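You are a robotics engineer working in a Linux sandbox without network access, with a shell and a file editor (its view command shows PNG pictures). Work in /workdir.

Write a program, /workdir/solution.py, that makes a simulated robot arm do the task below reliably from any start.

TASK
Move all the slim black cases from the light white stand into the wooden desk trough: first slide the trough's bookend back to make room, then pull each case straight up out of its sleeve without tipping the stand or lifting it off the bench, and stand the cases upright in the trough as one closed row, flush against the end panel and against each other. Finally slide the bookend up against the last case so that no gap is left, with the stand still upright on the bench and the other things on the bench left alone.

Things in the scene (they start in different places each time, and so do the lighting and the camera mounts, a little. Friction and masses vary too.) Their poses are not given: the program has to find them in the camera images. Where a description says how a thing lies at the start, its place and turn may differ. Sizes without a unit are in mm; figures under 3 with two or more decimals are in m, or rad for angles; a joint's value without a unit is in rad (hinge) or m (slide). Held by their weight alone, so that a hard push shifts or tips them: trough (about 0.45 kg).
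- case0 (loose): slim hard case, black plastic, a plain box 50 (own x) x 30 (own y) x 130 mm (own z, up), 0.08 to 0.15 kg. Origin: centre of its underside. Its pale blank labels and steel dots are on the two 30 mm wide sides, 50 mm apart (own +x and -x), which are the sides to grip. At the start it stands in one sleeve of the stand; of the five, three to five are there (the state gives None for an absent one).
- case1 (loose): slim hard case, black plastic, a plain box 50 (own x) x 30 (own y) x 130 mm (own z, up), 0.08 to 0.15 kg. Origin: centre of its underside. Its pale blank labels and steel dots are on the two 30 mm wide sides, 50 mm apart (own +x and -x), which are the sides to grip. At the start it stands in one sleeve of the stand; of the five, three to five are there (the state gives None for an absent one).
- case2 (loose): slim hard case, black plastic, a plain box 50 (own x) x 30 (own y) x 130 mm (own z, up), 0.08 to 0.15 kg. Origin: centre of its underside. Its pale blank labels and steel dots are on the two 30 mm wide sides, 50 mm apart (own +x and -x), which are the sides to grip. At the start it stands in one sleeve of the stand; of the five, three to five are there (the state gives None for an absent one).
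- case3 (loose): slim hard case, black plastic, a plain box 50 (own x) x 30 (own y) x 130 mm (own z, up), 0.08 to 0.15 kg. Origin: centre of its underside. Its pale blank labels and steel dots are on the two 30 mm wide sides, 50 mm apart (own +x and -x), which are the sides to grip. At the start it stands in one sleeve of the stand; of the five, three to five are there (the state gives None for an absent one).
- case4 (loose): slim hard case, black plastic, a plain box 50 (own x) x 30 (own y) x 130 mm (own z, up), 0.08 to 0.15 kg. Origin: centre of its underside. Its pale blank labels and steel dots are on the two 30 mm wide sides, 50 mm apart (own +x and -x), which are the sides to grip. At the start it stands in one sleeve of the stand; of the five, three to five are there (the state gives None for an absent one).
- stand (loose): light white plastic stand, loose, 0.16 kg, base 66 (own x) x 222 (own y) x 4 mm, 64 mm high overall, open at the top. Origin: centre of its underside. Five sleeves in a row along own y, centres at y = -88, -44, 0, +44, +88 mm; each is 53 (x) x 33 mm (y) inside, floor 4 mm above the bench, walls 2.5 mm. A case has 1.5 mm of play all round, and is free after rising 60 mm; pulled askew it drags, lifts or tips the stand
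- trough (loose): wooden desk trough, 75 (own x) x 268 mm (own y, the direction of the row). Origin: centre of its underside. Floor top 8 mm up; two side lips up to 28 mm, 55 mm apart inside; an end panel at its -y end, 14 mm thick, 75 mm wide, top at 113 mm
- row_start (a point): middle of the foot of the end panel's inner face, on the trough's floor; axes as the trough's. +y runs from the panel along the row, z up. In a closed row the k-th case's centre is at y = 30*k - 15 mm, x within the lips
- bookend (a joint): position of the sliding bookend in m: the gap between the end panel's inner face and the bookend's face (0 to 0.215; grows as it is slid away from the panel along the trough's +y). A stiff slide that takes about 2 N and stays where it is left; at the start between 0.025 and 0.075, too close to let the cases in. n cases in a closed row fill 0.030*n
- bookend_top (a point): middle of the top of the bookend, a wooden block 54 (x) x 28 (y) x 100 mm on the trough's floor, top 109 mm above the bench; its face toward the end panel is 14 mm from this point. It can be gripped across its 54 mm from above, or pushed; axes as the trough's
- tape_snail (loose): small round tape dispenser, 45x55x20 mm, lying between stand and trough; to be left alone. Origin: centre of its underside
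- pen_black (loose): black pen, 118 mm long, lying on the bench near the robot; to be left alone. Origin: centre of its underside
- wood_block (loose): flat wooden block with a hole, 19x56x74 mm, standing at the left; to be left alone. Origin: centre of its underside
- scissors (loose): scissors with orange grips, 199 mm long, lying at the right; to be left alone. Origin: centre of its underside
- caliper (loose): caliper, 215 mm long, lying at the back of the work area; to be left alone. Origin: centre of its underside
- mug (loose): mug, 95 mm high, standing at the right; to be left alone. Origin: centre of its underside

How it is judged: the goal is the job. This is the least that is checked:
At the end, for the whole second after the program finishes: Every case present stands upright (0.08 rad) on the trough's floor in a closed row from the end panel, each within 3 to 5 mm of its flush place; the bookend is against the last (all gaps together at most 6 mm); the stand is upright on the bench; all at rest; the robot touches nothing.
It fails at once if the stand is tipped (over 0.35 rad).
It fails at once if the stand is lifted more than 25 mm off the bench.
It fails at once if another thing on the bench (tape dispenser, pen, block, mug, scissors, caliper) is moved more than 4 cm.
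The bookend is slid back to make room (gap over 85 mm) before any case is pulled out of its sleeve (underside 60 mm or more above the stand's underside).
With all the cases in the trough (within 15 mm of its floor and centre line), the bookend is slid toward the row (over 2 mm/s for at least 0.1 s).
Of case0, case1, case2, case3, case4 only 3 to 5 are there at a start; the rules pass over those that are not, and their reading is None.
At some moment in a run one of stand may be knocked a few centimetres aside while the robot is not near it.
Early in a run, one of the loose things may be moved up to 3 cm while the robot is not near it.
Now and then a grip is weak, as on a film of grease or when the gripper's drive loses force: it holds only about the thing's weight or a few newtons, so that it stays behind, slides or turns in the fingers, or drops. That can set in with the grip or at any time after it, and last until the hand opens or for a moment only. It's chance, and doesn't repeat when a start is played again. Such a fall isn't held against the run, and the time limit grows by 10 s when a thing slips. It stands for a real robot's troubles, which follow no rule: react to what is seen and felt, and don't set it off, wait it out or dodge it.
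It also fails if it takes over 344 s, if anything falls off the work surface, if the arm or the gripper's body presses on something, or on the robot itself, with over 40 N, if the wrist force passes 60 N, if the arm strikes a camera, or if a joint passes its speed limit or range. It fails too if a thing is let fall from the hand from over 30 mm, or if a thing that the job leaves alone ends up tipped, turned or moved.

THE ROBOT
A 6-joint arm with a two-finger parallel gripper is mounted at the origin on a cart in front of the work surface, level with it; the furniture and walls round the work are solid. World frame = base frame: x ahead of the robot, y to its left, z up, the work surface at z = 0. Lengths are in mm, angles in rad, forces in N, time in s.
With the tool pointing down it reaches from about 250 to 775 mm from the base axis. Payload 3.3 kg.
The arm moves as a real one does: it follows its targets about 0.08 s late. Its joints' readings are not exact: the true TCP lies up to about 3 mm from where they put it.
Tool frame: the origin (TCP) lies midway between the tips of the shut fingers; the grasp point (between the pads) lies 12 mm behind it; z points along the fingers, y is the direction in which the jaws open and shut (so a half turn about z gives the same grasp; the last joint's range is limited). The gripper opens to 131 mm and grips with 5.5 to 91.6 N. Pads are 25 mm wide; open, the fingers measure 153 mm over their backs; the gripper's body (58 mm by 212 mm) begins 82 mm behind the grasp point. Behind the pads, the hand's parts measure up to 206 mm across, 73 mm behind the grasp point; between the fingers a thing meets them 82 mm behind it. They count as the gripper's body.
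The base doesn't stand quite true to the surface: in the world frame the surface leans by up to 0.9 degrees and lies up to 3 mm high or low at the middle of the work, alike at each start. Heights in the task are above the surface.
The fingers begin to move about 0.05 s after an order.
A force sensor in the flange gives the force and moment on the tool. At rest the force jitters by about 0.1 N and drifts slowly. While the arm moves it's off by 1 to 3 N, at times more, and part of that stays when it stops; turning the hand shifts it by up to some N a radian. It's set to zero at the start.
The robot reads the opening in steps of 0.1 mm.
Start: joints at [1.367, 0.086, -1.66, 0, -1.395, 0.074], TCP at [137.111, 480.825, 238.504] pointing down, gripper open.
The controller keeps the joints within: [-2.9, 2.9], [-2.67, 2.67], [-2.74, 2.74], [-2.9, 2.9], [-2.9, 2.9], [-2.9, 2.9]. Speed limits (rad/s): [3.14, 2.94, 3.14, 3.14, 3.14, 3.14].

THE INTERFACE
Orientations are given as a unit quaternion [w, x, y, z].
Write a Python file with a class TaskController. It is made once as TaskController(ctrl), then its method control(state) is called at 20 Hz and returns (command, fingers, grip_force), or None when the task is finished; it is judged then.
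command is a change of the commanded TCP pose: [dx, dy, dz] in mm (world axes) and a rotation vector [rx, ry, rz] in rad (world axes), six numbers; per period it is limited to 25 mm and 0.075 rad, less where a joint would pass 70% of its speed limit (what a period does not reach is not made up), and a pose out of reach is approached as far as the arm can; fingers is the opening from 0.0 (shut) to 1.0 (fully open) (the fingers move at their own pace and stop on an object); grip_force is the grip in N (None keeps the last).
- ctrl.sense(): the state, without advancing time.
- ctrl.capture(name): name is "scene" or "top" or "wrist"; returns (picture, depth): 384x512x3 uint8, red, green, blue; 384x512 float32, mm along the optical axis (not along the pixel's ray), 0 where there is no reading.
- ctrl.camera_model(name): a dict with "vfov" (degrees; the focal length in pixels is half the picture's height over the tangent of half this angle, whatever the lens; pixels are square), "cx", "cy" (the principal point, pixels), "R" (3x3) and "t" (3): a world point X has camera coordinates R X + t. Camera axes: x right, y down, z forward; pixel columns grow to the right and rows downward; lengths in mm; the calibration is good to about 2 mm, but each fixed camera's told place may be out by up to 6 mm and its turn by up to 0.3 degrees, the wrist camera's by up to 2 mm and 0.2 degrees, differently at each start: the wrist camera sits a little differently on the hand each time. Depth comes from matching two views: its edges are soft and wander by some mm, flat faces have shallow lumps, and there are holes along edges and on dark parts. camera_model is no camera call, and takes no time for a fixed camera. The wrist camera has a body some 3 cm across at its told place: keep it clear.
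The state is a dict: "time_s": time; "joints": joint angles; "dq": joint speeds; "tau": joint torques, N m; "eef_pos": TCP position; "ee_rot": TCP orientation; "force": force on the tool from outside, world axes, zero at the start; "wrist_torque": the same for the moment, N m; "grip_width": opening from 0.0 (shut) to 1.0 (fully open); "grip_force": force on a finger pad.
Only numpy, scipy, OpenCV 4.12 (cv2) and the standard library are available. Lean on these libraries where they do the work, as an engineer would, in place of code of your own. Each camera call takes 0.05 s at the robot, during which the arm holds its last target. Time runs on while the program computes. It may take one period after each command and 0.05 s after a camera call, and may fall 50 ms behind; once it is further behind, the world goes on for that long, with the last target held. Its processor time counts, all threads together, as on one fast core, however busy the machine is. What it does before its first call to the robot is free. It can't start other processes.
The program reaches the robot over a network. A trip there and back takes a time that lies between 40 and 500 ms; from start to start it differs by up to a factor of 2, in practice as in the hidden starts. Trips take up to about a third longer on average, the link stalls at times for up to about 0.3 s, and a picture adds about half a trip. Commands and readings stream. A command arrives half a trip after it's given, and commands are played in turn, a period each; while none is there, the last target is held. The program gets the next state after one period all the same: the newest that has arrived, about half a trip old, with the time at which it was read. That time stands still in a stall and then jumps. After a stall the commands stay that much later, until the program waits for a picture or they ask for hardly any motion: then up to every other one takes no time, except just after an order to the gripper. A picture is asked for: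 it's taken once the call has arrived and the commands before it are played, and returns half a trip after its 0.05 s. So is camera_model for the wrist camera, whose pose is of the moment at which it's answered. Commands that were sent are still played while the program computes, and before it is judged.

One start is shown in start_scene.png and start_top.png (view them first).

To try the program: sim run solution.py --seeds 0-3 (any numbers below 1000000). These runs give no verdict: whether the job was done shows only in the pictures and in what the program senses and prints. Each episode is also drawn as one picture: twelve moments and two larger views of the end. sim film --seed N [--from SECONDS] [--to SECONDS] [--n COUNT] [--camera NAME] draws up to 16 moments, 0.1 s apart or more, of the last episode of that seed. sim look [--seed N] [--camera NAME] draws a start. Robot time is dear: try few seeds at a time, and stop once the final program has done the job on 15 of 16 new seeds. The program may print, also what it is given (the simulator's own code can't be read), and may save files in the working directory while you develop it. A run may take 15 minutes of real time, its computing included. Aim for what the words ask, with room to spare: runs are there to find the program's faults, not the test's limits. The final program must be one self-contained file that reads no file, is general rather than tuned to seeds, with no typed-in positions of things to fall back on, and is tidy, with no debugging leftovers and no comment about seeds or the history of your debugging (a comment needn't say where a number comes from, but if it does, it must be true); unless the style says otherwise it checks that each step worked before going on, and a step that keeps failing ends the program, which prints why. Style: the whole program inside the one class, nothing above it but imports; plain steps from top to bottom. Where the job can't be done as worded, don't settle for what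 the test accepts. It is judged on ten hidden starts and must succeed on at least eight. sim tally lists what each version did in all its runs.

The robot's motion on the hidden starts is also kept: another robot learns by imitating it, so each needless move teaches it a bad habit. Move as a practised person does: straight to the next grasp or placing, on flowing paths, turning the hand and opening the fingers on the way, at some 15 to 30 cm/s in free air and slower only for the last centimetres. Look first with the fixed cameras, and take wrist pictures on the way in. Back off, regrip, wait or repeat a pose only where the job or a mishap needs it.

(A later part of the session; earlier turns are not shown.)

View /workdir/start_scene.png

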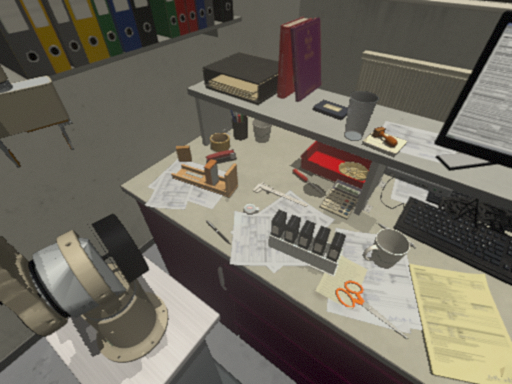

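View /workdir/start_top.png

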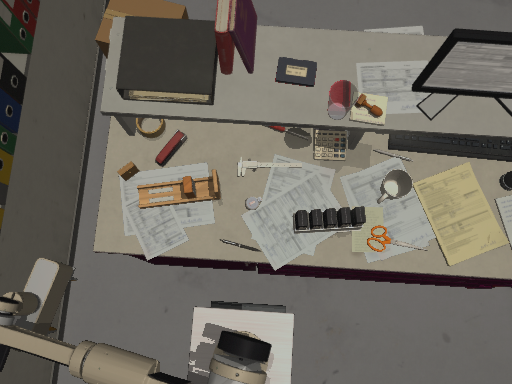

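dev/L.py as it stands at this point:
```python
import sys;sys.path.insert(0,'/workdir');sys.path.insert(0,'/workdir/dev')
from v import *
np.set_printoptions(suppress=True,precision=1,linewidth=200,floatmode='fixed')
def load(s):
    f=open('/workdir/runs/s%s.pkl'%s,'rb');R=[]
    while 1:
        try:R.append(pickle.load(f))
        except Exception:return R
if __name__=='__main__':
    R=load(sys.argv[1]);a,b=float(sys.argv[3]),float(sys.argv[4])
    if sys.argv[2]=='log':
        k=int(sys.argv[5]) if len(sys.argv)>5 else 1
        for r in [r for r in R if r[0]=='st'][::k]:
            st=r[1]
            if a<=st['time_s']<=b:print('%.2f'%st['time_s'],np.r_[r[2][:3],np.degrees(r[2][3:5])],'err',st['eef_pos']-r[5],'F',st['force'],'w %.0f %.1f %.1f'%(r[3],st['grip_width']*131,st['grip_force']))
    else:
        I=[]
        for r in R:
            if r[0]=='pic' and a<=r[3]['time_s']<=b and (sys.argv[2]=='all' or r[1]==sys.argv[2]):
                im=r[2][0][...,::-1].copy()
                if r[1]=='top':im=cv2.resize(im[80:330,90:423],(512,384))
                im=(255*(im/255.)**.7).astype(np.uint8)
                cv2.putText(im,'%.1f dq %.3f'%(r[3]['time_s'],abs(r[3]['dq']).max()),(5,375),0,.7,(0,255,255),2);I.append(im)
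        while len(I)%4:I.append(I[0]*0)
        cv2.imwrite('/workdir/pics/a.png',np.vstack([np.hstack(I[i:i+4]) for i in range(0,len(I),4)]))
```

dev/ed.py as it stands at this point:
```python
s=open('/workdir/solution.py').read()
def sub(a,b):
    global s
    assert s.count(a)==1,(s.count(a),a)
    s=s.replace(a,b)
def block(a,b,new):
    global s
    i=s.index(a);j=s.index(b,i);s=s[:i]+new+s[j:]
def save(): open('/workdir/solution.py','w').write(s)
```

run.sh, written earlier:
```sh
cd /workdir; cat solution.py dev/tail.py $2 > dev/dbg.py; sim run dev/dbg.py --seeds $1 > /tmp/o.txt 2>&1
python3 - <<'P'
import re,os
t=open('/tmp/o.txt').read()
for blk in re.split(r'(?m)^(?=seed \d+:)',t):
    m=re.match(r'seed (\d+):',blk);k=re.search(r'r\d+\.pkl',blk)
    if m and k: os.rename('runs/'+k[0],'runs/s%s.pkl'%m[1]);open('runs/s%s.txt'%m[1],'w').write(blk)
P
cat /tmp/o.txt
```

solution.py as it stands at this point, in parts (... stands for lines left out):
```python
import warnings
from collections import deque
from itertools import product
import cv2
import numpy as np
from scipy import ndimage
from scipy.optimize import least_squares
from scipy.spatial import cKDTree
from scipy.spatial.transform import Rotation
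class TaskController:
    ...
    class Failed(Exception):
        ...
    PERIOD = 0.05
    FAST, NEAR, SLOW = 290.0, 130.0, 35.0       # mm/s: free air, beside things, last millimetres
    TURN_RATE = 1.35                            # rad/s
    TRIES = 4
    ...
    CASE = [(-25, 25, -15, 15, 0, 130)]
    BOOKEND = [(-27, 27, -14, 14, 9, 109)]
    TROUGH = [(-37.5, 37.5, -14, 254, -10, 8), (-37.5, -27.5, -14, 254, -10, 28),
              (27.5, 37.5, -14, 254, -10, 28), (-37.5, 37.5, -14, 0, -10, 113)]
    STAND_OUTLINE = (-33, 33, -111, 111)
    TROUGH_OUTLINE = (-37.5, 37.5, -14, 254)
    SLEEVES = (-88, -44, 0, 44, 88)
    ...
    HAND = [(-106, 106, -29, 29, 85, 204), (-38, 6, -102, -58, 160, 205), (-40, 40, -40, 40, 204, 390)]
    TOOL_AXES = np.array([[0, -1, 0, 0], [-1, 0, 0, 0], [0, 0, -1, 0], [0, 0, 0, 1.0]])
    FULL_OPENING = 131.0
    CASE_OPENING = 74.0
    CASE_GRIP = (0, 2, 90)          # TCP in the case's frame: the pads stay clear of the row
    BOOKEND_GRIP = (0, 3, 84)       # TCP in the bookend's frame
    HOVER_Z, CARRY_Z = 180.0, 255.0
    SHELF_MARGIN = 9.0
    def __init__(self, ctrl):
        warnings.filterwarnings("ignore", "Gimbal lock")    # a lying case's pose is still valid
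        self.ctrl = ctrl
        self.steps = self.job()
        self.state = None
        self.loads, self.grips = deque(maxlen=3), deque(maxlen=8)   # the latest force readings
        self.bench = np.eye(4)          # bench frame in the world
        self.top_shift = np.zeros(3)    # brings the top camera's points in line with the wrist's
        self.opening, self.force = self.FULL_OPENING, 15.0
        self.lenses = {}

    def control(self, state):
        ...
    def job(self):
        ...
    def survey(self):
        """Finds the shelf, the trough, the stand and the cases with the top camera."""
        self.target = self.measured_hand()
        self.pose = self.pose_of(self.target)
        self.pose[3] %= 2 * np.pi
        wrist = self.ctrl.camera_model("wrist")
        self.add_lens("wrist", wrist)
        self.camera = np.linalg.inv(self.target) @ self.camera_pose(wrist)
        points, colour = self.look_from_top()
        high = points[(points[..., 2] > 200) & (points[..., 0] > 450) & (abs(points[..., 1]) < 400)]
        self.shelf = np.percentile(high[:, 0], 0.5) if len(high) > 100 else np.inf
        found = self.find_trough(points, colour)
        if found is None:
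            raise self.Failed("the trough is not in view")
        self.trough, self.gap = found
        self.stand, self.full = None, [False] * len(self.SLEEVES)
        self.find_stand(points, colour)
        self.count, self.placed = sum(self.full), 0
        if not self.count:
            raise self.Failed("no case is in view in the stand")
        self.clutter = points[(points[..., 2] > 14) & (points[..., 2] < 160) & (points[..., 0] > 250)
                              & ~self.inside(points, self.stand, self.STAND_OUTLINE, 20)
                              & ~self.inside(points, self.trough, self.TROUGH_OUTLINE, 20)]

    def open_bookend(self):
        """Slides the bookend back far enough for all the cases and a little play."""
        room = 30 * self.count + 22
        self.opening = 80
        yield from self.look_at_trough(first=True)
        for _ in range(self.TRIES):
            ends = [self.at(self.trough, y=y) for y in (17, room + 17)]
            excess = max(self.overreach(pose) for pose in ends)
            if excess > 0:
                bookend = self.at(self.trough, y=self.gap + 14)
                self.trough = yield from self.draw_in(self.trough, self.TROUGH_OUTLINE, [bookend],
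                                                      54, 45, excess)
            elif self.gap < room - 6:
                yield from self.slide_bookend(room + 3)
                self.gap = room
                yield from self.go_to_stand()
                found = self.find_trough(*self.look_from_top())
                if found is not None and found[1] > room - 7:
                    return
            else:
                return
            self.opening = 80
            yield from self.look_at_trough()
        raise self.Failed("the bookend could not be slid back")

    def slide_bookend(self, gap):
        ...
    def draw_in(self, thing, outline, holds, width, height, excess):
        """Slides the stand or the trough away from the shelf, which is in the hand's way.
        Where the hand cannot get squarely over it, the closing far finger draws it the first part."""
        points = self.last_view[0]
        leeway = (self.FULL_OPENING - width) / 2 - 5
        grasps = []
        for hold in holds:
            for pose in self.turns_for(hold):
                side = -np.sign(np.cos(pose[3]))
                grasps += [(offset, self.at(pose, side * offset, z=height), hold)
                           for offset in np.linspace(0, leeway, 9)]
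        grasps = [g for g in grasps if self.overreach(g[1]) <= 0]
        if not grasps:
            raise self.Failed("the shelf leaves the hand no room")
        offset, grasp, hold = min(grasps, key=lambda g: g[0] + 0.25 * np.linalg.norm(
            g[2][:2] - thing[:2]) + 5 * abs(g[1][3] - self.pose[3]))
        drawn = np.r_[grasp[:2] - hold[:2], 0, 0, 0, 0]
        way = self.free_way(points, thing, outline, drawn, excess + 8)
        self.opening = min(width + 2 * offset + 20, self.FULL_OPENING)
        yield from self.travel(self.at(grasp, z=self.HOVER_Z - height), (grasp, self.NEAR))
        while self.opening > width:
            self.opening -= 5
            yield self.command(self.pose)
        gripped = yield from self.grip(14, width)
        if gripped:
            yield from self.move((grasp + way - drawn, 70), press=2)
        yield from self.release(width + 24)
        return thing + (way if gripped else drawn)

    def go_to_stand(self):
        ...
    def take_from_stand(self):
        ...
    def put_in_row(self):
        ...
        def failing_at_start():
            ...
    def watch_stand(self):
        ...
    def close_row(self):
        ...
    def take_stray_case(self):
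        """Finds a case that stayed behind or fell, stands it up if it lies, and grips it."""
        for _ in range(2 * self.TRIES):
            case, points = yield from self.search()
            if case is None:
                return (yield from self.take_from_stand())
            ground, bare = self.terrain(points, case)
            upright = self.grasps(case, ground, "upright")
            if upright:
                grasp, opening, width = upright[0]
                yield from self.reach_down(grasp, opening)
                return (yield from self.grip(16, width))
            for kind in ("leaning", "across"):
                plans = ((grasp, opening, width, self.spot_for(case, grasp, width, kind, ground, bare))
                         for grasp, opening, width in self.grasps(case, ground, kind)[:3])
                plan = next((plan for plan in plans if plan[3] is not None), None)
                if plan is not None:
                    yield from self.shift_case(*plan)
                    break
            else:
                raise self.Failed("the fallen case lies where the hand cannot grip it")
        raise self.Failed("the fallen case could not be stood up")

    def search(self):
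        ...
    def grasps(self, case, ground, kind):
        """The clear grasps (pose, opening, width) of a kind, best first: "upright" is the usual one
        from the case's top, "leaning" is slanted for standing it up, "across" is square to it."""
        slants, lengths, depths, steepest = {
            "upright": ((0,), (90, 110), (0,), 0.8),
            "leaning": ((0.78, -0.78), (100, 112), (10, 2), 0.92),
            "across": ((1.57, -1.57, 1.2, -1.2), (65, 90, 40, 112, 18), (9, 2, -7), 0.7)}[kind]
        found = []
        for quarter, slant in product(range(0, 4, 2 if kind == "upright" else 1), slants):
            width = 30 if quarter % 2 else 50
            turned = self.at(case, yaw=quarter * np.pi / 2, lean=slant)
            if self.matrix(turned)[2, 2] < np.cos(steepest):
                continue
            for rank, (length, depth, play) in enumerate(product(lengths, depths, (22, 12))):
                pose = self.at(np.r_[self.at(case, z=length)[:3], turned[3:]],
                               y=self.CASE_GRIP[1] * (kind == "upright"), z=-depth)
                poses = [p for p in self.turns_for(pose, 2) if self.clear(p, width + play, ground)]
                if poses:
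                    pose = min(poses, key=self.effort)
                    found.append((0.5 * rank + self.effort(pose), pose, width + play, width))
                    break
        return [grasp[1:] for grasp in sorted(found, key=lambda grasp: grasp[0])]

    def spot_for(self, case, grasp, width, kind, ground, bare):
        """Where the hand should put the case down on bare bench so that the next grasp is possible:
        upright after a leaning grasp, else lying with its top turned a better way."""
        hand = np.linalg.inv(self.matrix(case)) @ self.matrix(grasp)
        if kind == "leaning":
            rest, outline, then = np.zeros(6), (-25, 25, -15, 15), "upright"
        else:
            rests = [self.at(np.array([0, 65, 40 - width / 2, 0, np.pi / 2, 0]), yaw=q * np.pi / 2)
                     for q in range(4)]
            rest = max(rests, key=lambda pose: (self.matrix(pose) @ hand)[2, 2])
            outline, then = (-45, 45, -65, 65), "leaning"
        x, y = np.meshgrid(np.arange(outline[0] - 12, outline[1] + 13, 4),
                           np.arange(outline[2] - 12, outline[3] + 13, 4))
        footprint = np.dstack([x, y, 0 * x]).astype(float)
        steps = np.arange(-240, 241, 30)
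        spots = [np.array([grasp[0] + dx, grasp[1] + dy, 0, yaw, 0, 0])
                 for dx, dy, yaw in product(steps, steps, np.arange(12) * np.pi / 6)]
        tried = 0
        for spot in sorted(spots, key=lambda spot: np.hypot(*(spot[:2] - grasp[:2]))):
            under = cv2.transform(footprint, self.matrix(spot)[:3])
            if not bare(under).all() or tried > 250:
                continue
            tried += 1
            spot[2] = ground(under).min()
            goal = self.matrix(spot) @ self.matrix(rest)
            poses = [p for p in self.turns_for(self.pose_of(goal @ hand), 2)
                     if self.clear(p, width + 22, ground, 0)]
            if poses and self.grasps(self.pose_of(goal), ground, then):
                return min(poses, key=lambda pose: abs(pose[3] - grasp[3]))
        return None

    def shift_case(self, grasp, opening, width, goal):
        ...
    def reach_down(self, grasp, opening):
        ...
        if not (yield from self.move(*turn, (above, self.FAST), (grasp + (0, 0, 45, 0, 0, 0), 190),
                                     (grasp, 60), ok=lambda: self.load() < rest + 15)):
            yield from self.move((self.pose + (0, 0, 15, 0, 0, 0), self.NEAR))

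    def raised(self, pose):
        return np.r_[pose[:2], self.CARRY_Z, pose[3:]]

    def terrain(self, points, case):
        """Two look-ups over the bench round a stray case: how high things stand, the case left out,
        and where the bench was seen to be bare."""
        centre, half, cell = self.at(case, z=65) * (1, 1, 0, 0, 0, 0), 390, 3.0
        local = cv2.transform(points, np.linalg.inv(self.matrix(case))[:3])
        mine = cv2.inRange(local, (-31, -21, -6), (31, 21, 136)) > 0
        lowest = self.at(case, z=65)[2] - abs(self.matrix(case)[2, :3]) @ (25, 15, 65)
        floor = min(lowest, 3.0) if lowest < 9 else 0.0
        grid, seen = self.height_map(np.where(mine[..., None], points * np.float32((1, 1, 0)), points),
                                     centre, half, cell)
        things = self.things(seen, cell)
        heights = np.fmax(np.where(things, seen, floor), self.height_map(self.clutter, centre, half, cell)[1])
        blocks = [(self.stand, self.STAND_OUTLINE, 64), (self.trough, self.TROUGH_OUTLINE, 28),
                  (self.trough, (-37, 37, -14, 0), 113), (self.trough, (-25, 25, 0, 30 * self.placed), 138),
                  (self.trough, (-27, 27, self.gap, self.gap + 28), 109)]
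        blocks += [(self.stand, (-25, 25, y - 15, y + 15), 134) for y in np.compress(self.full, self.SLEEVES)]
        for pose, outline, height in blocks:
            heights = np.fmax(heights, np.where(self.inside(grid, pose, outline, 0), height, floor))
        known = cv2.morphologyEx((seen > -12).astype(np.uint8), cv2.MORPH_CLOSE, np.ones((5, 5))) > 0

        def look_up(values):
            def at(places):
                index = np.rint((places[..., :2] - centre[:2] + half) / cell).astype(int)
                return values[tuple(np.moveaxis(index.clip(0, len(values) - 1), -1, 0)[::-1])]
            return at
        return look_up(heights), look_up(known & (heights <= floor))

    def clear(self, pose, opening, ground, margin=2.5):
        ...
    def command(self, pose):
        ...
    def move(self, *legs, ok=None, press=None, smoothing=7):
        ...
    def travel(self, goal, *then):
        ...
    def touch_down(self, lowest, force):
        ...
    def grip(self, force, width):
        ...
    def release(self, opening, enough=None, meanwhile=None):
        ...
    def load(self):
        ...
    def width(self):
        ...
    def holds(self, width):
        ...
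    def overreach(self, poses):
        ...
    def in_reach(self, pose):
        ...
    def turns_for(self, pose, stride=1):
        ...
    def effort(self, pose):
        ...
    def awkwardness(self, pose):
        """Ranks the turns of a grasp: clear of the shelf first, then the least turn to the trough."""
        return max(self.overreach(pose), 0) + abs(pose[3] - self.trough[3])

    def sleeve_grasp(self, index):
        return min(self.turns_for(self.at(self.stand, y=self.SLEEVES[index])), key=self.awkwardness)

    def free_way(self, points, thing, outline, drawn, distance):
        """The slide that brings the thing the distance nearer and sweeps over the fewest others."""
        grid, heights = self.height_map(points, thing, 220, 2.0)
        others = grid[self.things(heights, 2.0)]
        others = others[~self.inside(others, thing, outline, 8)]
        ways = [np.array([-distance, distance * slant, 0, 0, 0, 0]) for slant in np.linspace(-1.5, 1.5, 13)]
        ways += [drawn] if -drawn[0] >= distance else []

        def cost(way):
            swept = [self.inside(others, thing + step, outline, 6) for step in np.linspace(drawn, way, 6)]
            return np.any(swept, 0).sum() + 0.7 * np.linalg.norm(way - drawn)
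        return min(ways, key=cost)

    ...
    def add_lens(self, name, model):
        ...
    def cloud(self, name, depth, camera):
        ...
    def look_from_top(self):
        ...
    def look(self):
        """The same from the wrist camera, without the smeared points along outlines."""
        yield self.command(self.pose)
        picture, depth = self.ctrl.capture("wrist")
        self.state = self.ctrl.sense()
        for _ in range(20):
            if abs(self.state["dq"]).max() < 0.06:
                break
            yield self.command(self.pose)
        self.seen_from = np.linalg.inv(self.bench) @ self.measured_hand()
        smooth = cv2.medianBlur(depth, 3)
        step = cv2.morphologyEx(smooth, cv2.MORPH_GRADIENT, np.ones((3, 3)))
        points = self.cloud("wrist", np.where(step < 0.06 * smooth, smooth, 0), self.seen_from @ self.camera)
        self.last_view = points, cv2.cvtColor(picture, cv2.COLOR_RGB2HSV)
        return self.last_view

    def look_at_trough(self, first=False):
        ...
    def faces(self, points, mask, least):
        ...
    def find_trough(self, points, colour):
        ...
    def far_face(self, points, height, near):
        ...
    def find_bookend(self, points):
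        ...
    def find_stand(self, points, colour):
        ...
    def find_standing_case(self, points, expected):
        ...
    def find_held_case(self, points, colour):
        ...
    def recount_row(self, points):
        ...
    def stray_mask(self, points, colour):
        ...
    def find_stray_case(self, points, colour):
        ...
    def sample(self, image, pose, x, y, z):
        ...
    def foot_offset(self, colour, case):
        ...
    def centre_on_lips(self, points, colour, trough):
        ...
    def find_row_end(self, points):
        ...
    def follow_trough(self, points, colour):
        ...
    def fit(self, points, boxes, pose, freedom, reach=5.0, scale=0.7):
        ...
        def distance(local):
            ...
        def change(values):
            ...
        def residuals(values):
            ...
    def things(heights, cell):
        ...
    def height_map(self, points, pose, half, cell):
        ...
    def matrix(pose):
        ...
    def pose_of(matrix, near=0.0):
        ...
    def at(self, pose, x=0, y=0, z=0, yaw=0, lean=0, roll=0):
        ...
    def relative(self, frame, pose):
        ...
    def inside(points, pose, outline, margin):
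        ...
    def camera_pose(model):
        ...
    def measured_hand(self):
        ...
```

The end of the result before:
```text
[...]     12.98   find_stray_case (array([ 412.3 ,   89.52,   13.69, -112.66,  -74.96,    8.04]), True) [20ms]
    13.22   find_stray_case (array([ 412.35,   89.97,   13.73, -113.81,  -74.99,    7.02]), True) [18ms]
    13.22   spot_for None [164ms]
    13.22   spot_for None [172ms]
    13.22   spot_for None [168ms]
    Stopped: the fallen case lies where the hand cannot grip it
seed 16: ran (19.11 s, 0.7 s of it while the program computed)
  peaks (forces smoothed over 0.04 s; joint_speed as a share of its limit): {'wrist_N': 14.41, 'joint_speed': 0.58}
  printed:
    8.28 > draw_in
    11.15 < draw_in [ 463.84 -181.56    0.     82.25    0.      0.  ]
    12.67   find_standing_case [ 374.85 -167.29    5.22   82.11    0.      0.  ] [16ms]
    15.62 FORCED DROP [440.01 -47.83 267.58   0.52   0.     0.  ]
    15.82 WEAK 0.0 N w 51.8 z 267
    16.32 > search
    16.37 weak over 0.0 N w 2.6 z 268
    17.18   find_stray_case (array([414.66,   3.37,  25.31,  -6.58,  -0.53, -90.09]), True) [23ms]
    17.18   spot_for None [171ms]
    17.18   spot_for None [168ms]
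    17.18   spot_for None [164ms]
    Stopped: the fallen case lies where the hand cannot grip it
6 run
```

```bash
cd /workdir; python3 - <<'E'
import subprocess,cv2,numpy as np
rows=[]
for s,a,b in ((10,14,32),(11,25,27),(11,27,30),(14,22,23),(15,12,14),(16,17,18)):
    subprocess.run(['python3','dev/L.py',str(s),'all',str(a),str(b)]);rows.append(cv2.imread('pics/a.png')[:384])
cv2.imwrite('pics/b.png',np.vstack([rows[0],rows[1],np.hstack([rows[2][:,:512],rows[3][:,:512],rows[4][:,:512],rows[5][:,:512]])]))
E
ls pics
```

View /workdir/pics/b.png

```text
a.png
b.png
c.png
film_31_1.png
film_32_1.png
film_33_9.png
film_34_26.png
film_40_2.png
film_40_3.png
film_40_4.png
film_40_5.png
film_40_6.png
film_40_7.png
film_41_7.png
film_42_7.png
film_48_10.png
film_48_11.png
film_48_13.png
film_48_14.png
film_48_15.png
film_48_16.png
part_0_7.png
```

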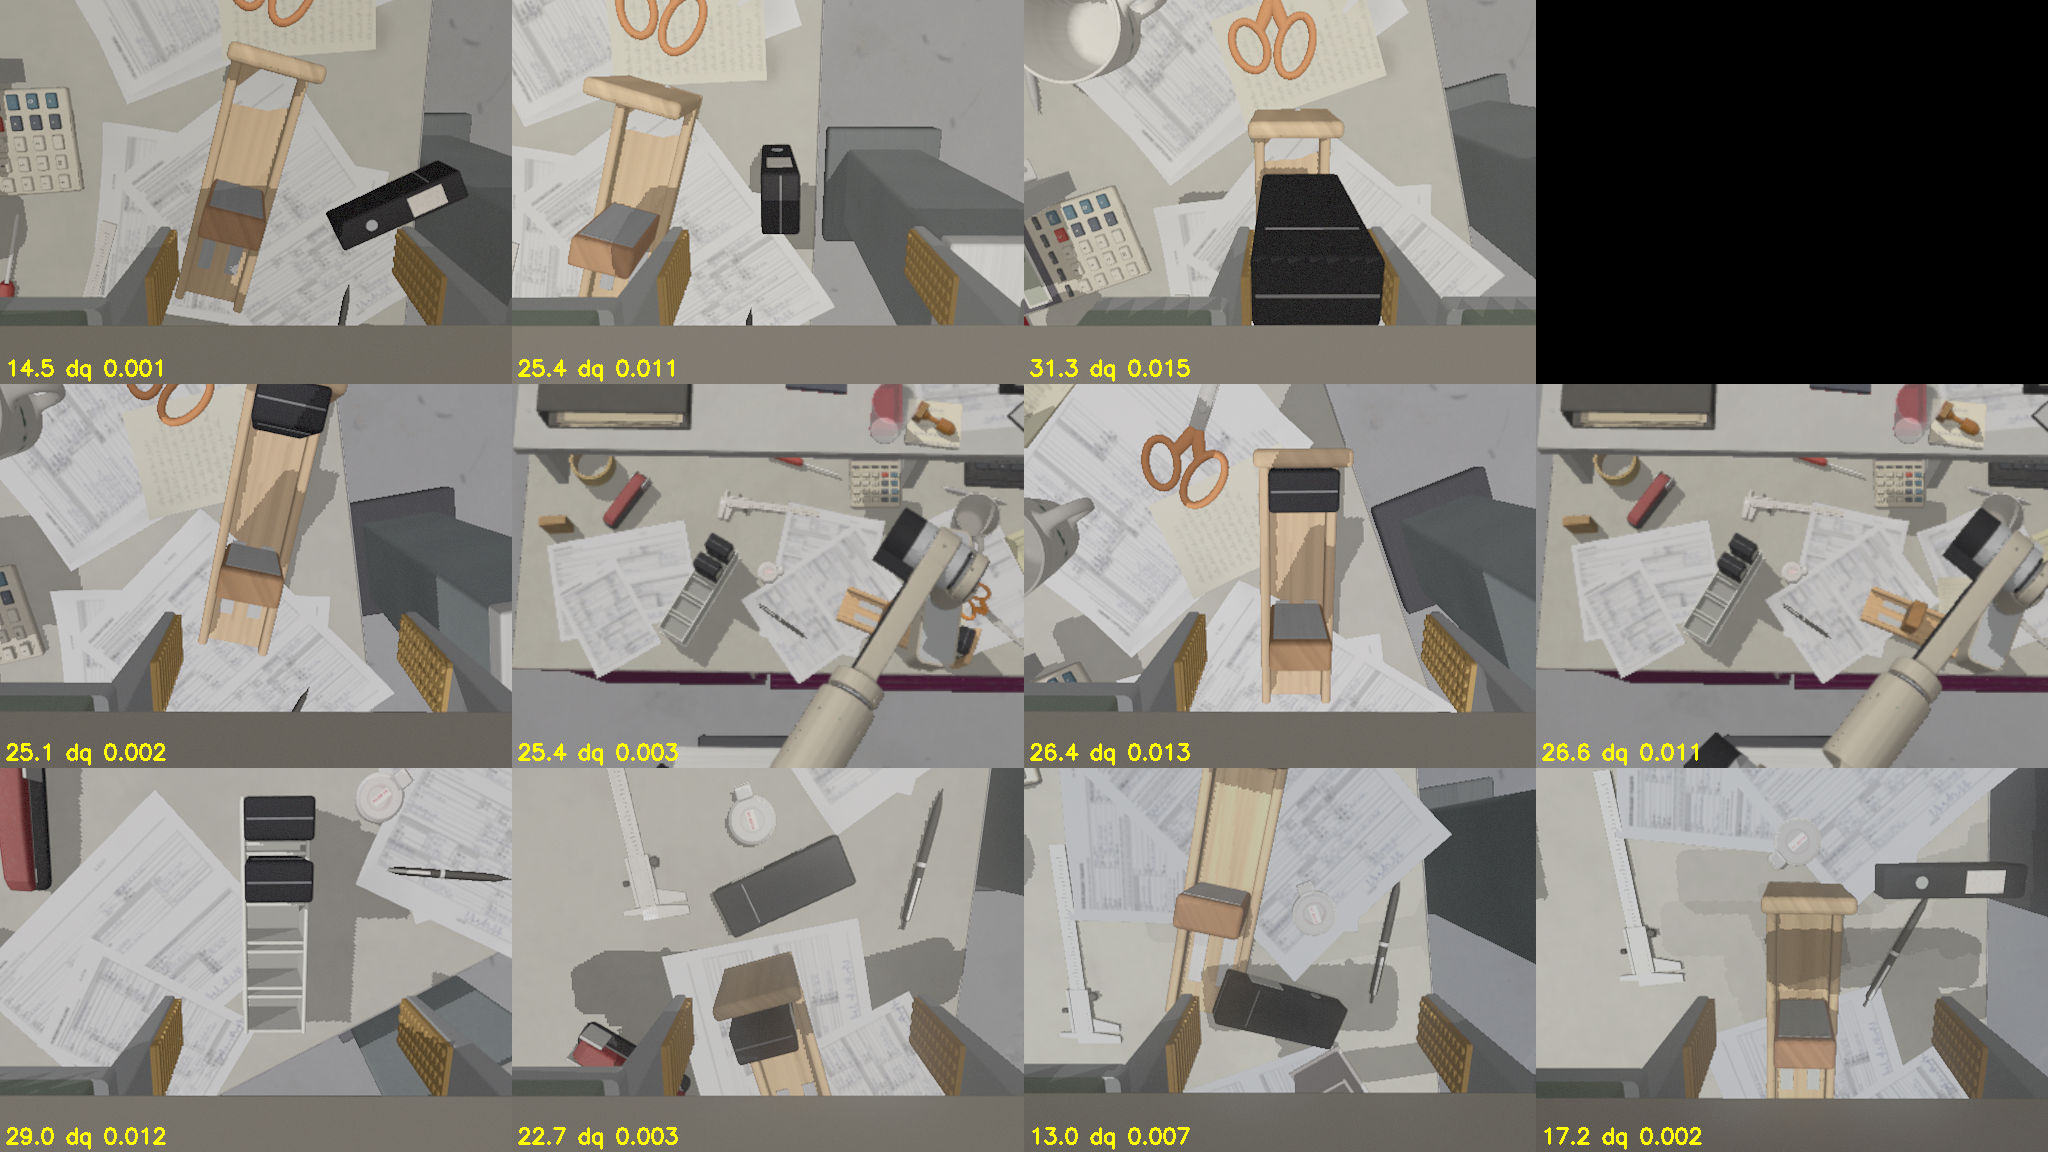

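```bash
cd /workdir; cat > dev/rep.py <<'E'
from L import *
import solution,time
def upto(seed,hook,nth=1):
    """replays a log; returns the controller and the arguments at the nth call of hook"""
    R=load(seed);pics=[r for r in R if r[0]=='pic'];models={r[1]:r[2] for r in R if r[0]=='model'};sts=[r[1] for r in R if r[0]=='st']
    class C:
        def capture(s,n):
            i=next(i for i,p in enumerate(pics) if p[1]==n);s.p=pics.pop(i);return s.p[2]
        def sense(s):return s.p[3]
        def camera_model(s,n):return models[n]
    class Stop(Exception):pass
    c=solution.TaskController(C());f=getattr(c,hook);n=[0]
    def h(*a):
        n[0]+=1
        if n[0]==nth:raise Stop(a)
        return f(*a)
    setattr(c,hook,h)
    try:
        for st in sts+[c.ctrl.sense]*50:
            c.control(st() if callable(st) else st)
    except Stop as e:
        setattr(c,hook,f);return c,e.args[0]
E
cat > dev/t2.py <<'E'
from rep import *
import os
out=[]
for seed in (10,14,15,16):
    fn='/workdir/data/rec%d.pkl'%seed
    if not os.path.exists(fn):
        c,a=upto(seed,'terrain');pickle.dump(({k:v for k,v in c.__dict__.items() if k not in('ctrl','steps','terrain')},a,[r for r in load(seed) if r[0]=='pic']),open(fn,'wb'))
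    d,(P,case),pics=pickle.load(open(fn,'rb'));c=solution.TaskController(None);c.__dict__.update(d)
    if 'views' in c.__dict__ and 'views' not in d:
        for r in pics:
            if r[1]=='wrist' and r[3]['time_s']<=d['state']['time_s']:
                c.state=r[3];c.views.append(c.cloud('wrist',cv2.medianBlur(r[2][1],3),np.linalg.inv(r[4])@c.measured_hand()@r[5]))
    t0=time.time();g,b=c.terrain(P,case)
    y,x=np.meshgrid(np.arange(400,-400,-1.),np.arange(700,250,-1.));X=np.dstack([x,y])
    im=cv2.applyColorMap(np.clip(g(X)*2+20,0,255).astype('u1'),cv2.COLORMAP_TURBO);im[b(X)]=255;out.append(im)
    for kind in('leaning','across'):
        G=c.grasps(case,g,kind);print(seed,kind,len(G))
        for gr,o,w in G[:3]:
            s=c.spot_for(case,gr,w,kind,g,b);print('  ',np.r_[gr[:3],np.degrees(gr[3:])],None if s is None else np.r_[s[:3],np.degrees(s[3:])],'%.2f'%(time.time()-t0))
cv2.imwrite('/workdir/pics/a.png',np.vstack([np.hstack(out[:2]),np.hstack(out[2:])]))
E
python3 dev/t2.py
```

View /workdir/pics/a.png

```text
10 leaning 2
   [ 308.0 -191.0   16.7  -65.2   45.4   -0.8] [ 338.0 -258.0   91.4   -0.0  -44.7   -0.0] 0.07
   [ 308.0 -191.0   16.7  114.8  -45.4    0.8] [ 334.5 -214.9   91.4   30.0   44.7    0.0] 0.09
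10 across 4
   [ 336.4 -178.2   15.5  -65.5   21.4   -0.6] None 0.26
   [ 333.5 -179.6   14.8  -65.8    0.2   -0.6] None 0.43
   [ 333.5 -179.6   14.8  114.2   -0.2    0.6] None 0.60
14 leaning 0
14 across 2
   [470.1  70.6   6.4 114.3   0.1  -0.0] None 0.24
   [449.4  61.2  13.5 114.3  21.3  -0.0] None 0.41
15 leaning 0
15 across 4
   [466.6  57.3  28.5  58.9 -14.8  -1.9] None 0.19
   [466.0  57.7  28.4  59.6   6.3  -1.8] None 0.35
   [466.6  57.3  28.5 238.9  14.8   1.9] None 0.52
16 leaning 0
16 across 3
   [350.1  10.7  16.2  83.4  -0.1   0.5] None 0.22
   [378.2   7.5  16.9  83.6 -21.3   0.6] None 0.39
   [378.2   7.5  16.9 263.6  21.3  -0.6] None 0.55
```

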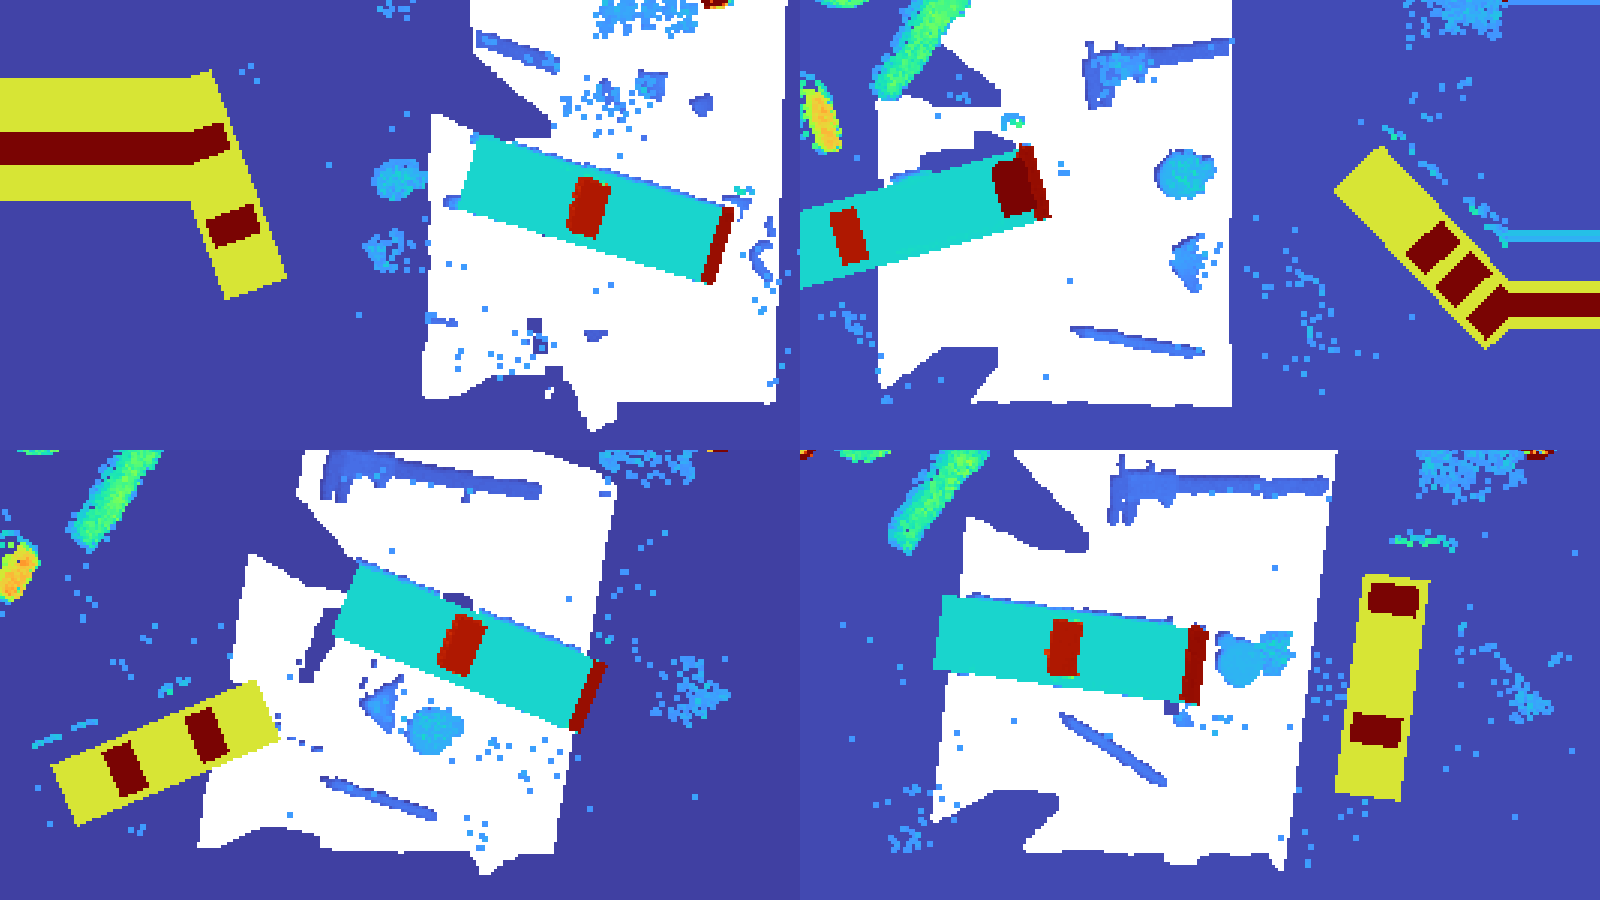

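```bash
cd /workdir/dev; python3 - <<'E'
from ed import *
block("        self.clutter = points[","    def open_bookend",'''        tall = (points[..., 2] > 24) & (points[..., 2] < 160) & (points[..., 0] > 250)
        tall &= ~self.inside(points, self.stand, self.STAND_OUTLINE, 20)
        tall &= ~self.inside(points, self.trough, self.TROUGH_OUTLINE, 20)
        self.clutter = points[ndimage.binary_opening(tall, np.ones((3, 3)))]

''')
sub("        points = self.last_view[0]\n","")
sub("self.free_way(points, thing,","self.free_way(thing,")
sub("def free_way(self, points, thing,","def free_way(self, thing,")
sub("self.height_map(points, thing, 220, 2.0)","self.height_map(self.views[-1], thing, 220, 2.0)")
sub('''        self.last_view = points, cv2.cvtColor(picture, cv2.COLOR_RGB2HSV)
        return self.last_view
''','''        self.views.append(points)
        return points, cv2.cvtColor(picture, cv2.COLOR_RGB2HSV)
''')
sub("        self.lenses = {}\n","        self.lenses = {}\n        self.views = deque(maxlen=8)    # the points of the latest wrist pictures\n")
block("    def terrain(","        blocks = [",'''    def terrain(self, points, case):
        """Two look-ups over the bench round a stray case: how high things stand, the case left out,
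        and where the bench was seen to be bare."""
        centre, half, cell = self.at(case, z=65) * (1, 1, 0, 0, 0, 0), 540, 3.0
        local = cv2.transform(points, np.linalg.inv(self.matrix(case))[:3])
        mine = cv2.inRange(local, (-31, -21, -6), (31, 21, 136)) > 0
        lowest = self.at(case, z=65)[2] - abs(self.matrix(case)[2, :3]) @ (25, 15, 65)
        floor = min(lowest, 3.0) if lowest < 9 else 0.0
        without = np.where(mine[..., None], points * np.float32((1, 1, 0)), points)
        heights = np.float32(np.nan)
        for view in [*list(self.views)[:-1], without]:
            grid, seen = self.height_map(view, centre, half, cell)
            heights = np.where(seen > -12, np.where(self.things(seen, cell), seen, floor), heights)
        known = cv2.morphologyEx(np.uint8(np.isfinite(heights)), cv2.MORPH_CLOSE, np.ones((5, 5))) > 0
        heights = np.fmax(heights, self.height_map(self.clutter, centre, half, cell)[1])
''')
sub('''        known = cv2.morphologyEx((seen > -12).astype(np.uint8), cv2.MORPH_CLOSE, np.ones((5, 5))) > 0
''','')
sub("known & (heights <= floor))","known & (heights < floor + 0.1))")
sub('((0.78, -0.78), (100, 112), (10, 2), 0.92)','((0.78, -0.78, 1.0, -1.0, 1.2, -1.2), (100, 112), (10, 2), 0.92)')
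sub("found.append((0.5 * rank + self.effort(pose)","found.append((0.5 * rank + 8 * abs(abs(slant) - slants[0]) + self.effort(pose)")
sub("""outline, then = (-45, 45, -65, 65), "leaning\"""","""outline, then = (-width / 2, width / 2, -65, 65), "leaning\"""")
block("        x, y = np.meshgrid(np.arange(outline[0] - 12","            spot[2] = ground",'''        footprint = np.mgrid[outline[0] - 10:outline[1] + 11:4, outline[2] - 10:outline[3] + 11:4].reshape(2, -1).T
        middle = np.array([(self.trough[0] + self.stand[0] + grasp[0]) / 3, grasp[1]])
        places = middle + np.array(list(product(range(-180, 181, 20), range(-400, 401, 20))))
        spots = []
        for yaw in np.arange(12) * np.pi / 6:
            turned = footprint @ self.matrix((0, 0, 0, yaw, 0, 0))[:2, :2].T
            spots += [np.r_[place, 0, yaw, 0, 0] for place in places[bare(places[:, None] + turned).all(1)]]
        for spot in sorted(spots, key=lambda spot: np.hypot(*(spot[:2] - middle) * (1.5, 1)))[:600]:
''')
sub("spot[2] = ground(under).min()","spot[2] = ground(spot)")
sub("kind)[:3])","kind)[:4])")
save()
E
cd ..; python3 - <<'E'
s=open('dev/t2.py').read()
s=s.replace("    t0=time","    c.clutter=c.clutter[c.clutter[:,2]>24];from scipy.spatial import cKDTree as K;c.clutter=c.clutter[K(c.clutter).query(c.clutter,9)[0][:,-1]<9]\n    t0=time")
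open('dev/t2.py','w').write(s)
E
python3 dev/t2.py
```

View /workdir/pics/a.png

```text
10 leaning 6
   [ 308.0 -191.0   16.7  -65.2   45.4   -0.8] [ 429.7 -164.9   91.4  150.0  -44.7   -0.0] 0.12
   [ 308.0 -191.0   16.7  114.8  -45.4    0.8] [ 429.7 -164.9   91.4  -30.0   44.7    0.0] 0.17
   [ 306.5 -191.7   15.4  -65.4   32.8   -0.7] [ 429.9 -164.4   93.1  150.0  -57.3    0.0] 0.23
10 across 4
   [ 333.5 -179.6   14.8  -65.8    0.2   -0.6] [ 394.7 -219.6   14.5  -30.0    0.0    0.0] 0.41
   [ 333.5 -179.6   14.8  114.2   -0.2    0.6] [ 394.7 -219.6   14.5  150.0   -0.0   -0.0] 0.58
   [ 336.4 -178.2   15.5  -65.5   21.4   -0.6] [ 415.7 -101.5   15.2  180.0   21.2    0.0] 0.76
14 leaning 0
14 across 2
   [470.1  70.6   6.4 114.3   0.1  -0.0] [400.8 158.1   6.2 240.0   0.0   0.0] 0.44
   [449.4  61.2  13.5 114.3  21.3  -0.0] [ 392.3 -126.5   13.3  180.0   21.2    0.0] 0.77
15 leaning 0
15 across 4
   [464.5  58.3  37.2  58.9 -14.8  -1.9] [ 359.7 -121.7   20.5  180.0    0.0    0.0] 0.27
   [466.7  57.0  37.4  59.6   6.3  -1.8] [ 360.4 -120.5   20.0  180.0   21.2    0.0] 0.44
   [464.5  58.3  37.2 238.9  14.8   1.9] [ 359.7 -121.7   20.5    0.0   -0.0    0.0] 0.62
16 leaning 0
16 across 3
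   [350.1  10.7  16.2  83.4  -0.1   0.5] [392.7 -49.3  16.0  -0.0  -0.0  -0.0] 0.25
   [378.2   7.5  16.9  83.6 -21.3   0.6] [406.6 -46.6  16.6  60.0 -21.2  -0.0] 0.37
   [378.2   7.5  16.9 263.6  21.3  -0.6] [406.6 -46.6  16.6 240.0  21.2   0.0] 0.52
```

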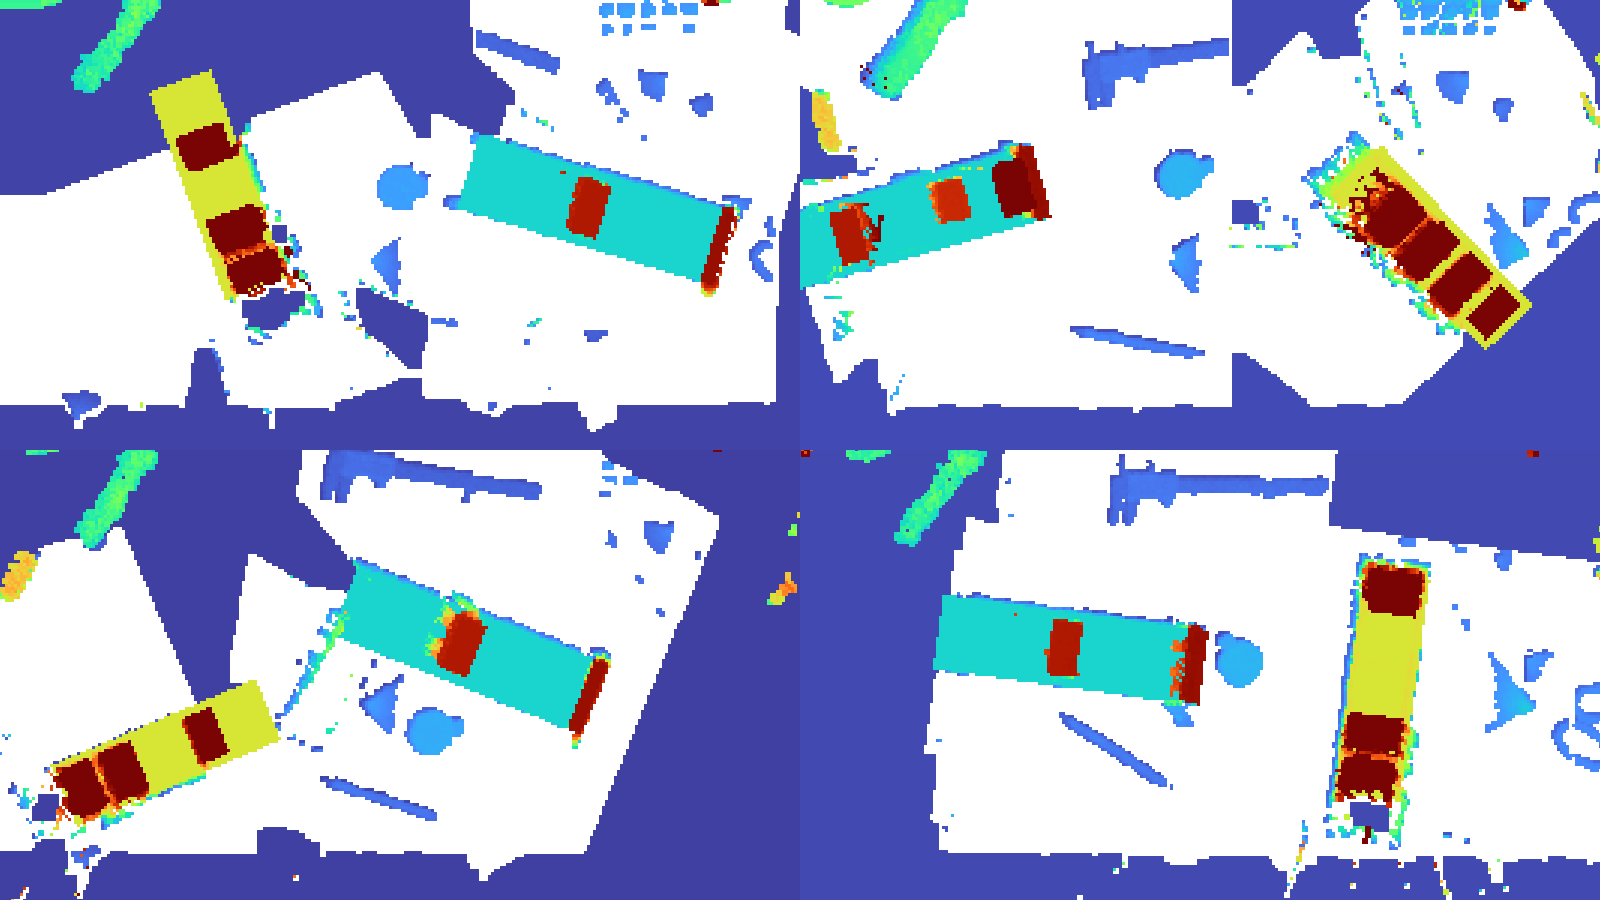

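```bash
cd /workdir/dev; python3 - <<'E'
from ed import *
sub('''            heights = np.where(seen > -12, np.where''','''            valid = (seen > -12) & (seen < (np.inf if view is without else 26))
            heights = np.where(valid, np.where''')
sub('''        and where the bench was seen to be bare."""''','''        and where the bench was seen to be bare. Earlier pictures count for the low things only."""''')
save()
E
cd ..; F="grep -v -e find_stand[[:space:]] -e look_at -e LOG -e slide_b -e find_bookend -e drawn -e row_end -e WEAK -e weak"; bash dev/run.sh 14,15,16 /tmp/x.py | $F;  (cat dev/drop.py; echo 'SALT=1;FRAC=(17,24);WHICH=[0]') > /tmp/y.py; bash dev/run.sh 17,18,19 /tmp/y.py | $F
```

```text
seed 14: ran (62.51 s, 0.78 s of it while the program computed)
  peaks (forces smoothed over 0.04 s; joint_speed as a share of its limit): {'wrist_N': 35.09, 'joint_speed': 0.7}
  printed:
    9.28   find_standing_case [ 511.95 -168.25    5.07  -44.69    0.      0.  ] [10ms]
    13.44   find_held_case [ -0.25  -2.29 -88.88   0.     0.11   0.  ] [16ms]
    18.26   find_standing_case [ 480.96 -198.42    5.47  -44.72    0.      0.  ] [14ms]
    21.00 FORCED DROP [488.02 -55.53 264.13  -0.43   0.     0.  ]
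    21.76 > search
    22.71   find_stray_case (array([433.64,  54.1 ,  15.43,  90.42, -89.89, 156.12]), True) [24ms]
    22.71   spot_for [419.18 105.55   6.19 180.     0.05   0.  ] [268ms]
    22.71 > shift_case
    22.71 > reach_down
    26.44 < reach_down [470.07  70.56   6.36 114.3    0.14  -0.04]
    32.04 > search
    33.76   find_stray_case (array([ 418.46,   66.23,   14.95, -302.3 ,  -89.83,   57.94]), True) [20ms]
    33.76   spot_for [443.54 176.81 110.46 270.    44.69   0.  ] [64ms]
    33.76 > shift_case
    33.76 > reach_down
    38.58 < reach_down [418.92 176.81  13.72  -0.09 -45.22   0.21]
    47.23 > search
    48.78   find_stray_case (array([437.58, 178.04,   1.11, -89.11,  -0.44,  -0.39]), True) [12ms]
    48.78 > reach_down
    50.47 < reach_down [440.25 178.7   91.09 270.89  -0.44  -0.39]
    55.78   find_held_case [ -0.28  -2.26 -86.12   0.    -1.64   0.  ] [12ms]
    58.65   find_held_case [ -0.52  -1.94 -85.9    0.    -1.51   0.31] [16ms]
    RECOVERED
seed 15: ran (17.76 s, 0.22 s of it while the program computed)
  peaks (forces smoothed over 0.04 s; joint_speed as a share of its limit): {'wrist_N': 14.95, 'joint_speed': 0.28}
  printed:
    8.53   find_standing_case [361.89 315.57   0.22  23.06   0.     0.  ] [16ms]
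    11.43 FORCED DROP [401.46 136.6  264.97   0.1    0.     0.  ]
    12.13 > search
    12.97   find_stray_case (None, False) [4ms]
    14.15   find_stray_case (None, False) [0ms]
    16.18   find_stray_case (None, False) [4ms]
    Stopped: a case is lost
seed 16: ran (50.2 s, 0.72 s of it while the program computed)
  peaks (forces smoothed over 0.04 s; joint_speed as a share of its limit): {'wrist_N': 23.62, 'joint_speed': 0.58}
  printed:
    8.31 > draw_in
    11.18 < draw_in [ 464.09 -179.53    0.     82.25    0.      0.  ]
    12.69   find_standing_case [ 374.7  -165.67    5.15   82.67    0.      0.  ] [12ms]
    15.64 FORCED DROP [440.1  -45.99 267.58   0.52   0.     0.  ]
    16.33 > search
    17.20   find_stray_case (array([407.22,  -3.17,  20.14, 147.51,  77.85,  90.47]), True) [23ms]
    17.47   find_stray_case (array([407.33,  -3.71,  19.98, 327.86, -78.03, -89.86]), True) [23ms]
    17.47   spot_for [373.74 151.35  13.12 -30.    -0.05  -0.  ] [228ms]
    17.47 > shift_case
    17.47 > reach_down
    20.57 < reach_down [352.6   31.35  18.05  57.71  -0.02 -11.97]
    26.42 > search
    28.09   find_stray_case (array([ 339.1 ,   95.93,   13.6 ,  -40.03,   89.78, -170.1 ]), True) [20ms]
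    28.09   spot_for [425.74 179.78  96.66  -0.   -44.69  -0.  ] [60ms]
    28.09 > shift_case
    28.09 > reach_down
    32.90 < reach_down [388.58 181.19  11.81 149.91  45.53  -0.05]
    40.10 > search
    41.78   find_stray_case (array([423.43, 185.8 ,  -2.39,   0.12,  -0.6 ,  -0.28]), True) [12ms]
    41.78 > reach_down
    43.46 < reach_down [422.99 188.74  87.59   0.12  -0.6   -0.28]
    45.98   find_held_case [  0.58  -3.03 -88.62   0.     0.35  -0.31] [12ms]
    RECOVERED
3 run
seed 17: stopped at 24.58 s: the arm or the gripper's body pressed on something with over 40 N (arm wrist1 on wall_shelf_c12) (24.58 s, 0.34 s of it while the program computed)
  peaks (forces smoothed over 0.04 s; joint_speed as a share of its limit): {'wrist_N': 15.8, 'joint_speed': 0.46}
  printed:
    10.10   find_standing_case [427.8  308.04  -2.2   16.09   0.     0.  ] [12ms]
    12.40 FORCED DROP [427.42 301.69 252.55   0.28   0.     0.  ]
    13.15 > search
    14.01   find_stray_case (None, False) [4ms]
    15.07   find_stray_case (array([441.06, 249.85, 114.84, 186.86, -89.71, -12.2 ]), False) [28ms]
    15.88   find_stray_case (None, False) [20ms]
    18.49   find_stray_case (None, False) [7ms]
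    21.60   find_stray_case (array([ 431.02,  295.37,   80.75, -133.09,    6.48,  -84.47]), False) [18ms]
    21.85   find_stray_case (array([430.81, 296.5 ,  80.67, 226.83,   6.61, -84.38]), False) [20ms]
    21.85   spot_for [465.11 378.54  94.6   30.   -57.3   -0.  ] [68ms]
    21.85 > shift_case
    21.85 > reach_down
seed 18: ran (22.36 s, 0.17 s of it while the program computed)
  peaks (forces smoothed over 0.04 s; joint_speed as a share of its limit): {'wrist_N': 13.05, 'joint_speed': 0.3}
  printed:
    3.82 > draw_in
    6.32 < draw_in [ 550.96 -224.2     0.     22.02    0.      0.  ]
    13.00   find_standing_case [457.41 289.53   0.94  -3.61   0.     0.  ] [8ms]
    15.35 FORCED DROP [460.37 274.84 257.89  -0.05   0.     0.  ]
    16.05 > search
    16.91   find_stray_case (None, False) [4ms]
    18.68   find_stray_case (None, False) [4ms]
    20.74   find_stray_case (None, False) [4ms]
    Stopped: a case is lost
seed 19: ran (41.63 s, 0.66 s of it while the program computed)
  peaks (forces smoothed over 0.04 s; joint_speed as a share of its limit): {'wrist_N': 23.97, 'joint_speed': 0.48}
  printed:
    8.18   find_standing_case [ 537.92 -130.19    5.3   -54.59    0.      0.  ] [13ms]
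    10.38 FORCED DROP [ 538.78 -126.62  243.23   -0.94    0.      0.  ]
    11.13 > search
    11.99   find_stray_case (array([ 458.11,  -98.27,   15.8 , -200.16,   89.81,   48.49]), True) [24ms]
    11.99   spot_for [548.67  18.95  13.74 180.    -0.05  -0.  ] [188ms]
    11.99 > shift_case
    11.99 > reach_down
    14.61 < reach_down [427.26 -41.05  13.94  28.33   0.08  -0.14]
    21.06 > search
    22.67   find_stray_case (array([ 546.3 ,   87.46,   16.52,   16.44,  -89.76, -164.01]), True) [28ms]
    22.67   spot_for [528.61 -13.13  99.89 180.    57.3    0.  ] [68ms]
    22.67 > shift_case
    22.67 > reach_down
    25.01 < reach_down [547.07 -11.45  14.44 180.41 -32.93  -0.08]
    30.06 > search
    31.72   find_stray_case (array([528.02,  -6.49,   1.03,   1.55,   0.19,  -0.15]), True) [28ms]
    31.72 > reach_down
    33.40 < reach_down [527.85  -8.79  91.02 181.55  -0.19   0.15]
    37.41   find_held_case [  0.92   0.28 -90.01   0.    -0.17   0.19] [16ms]
    RECOVERED
3 run
```

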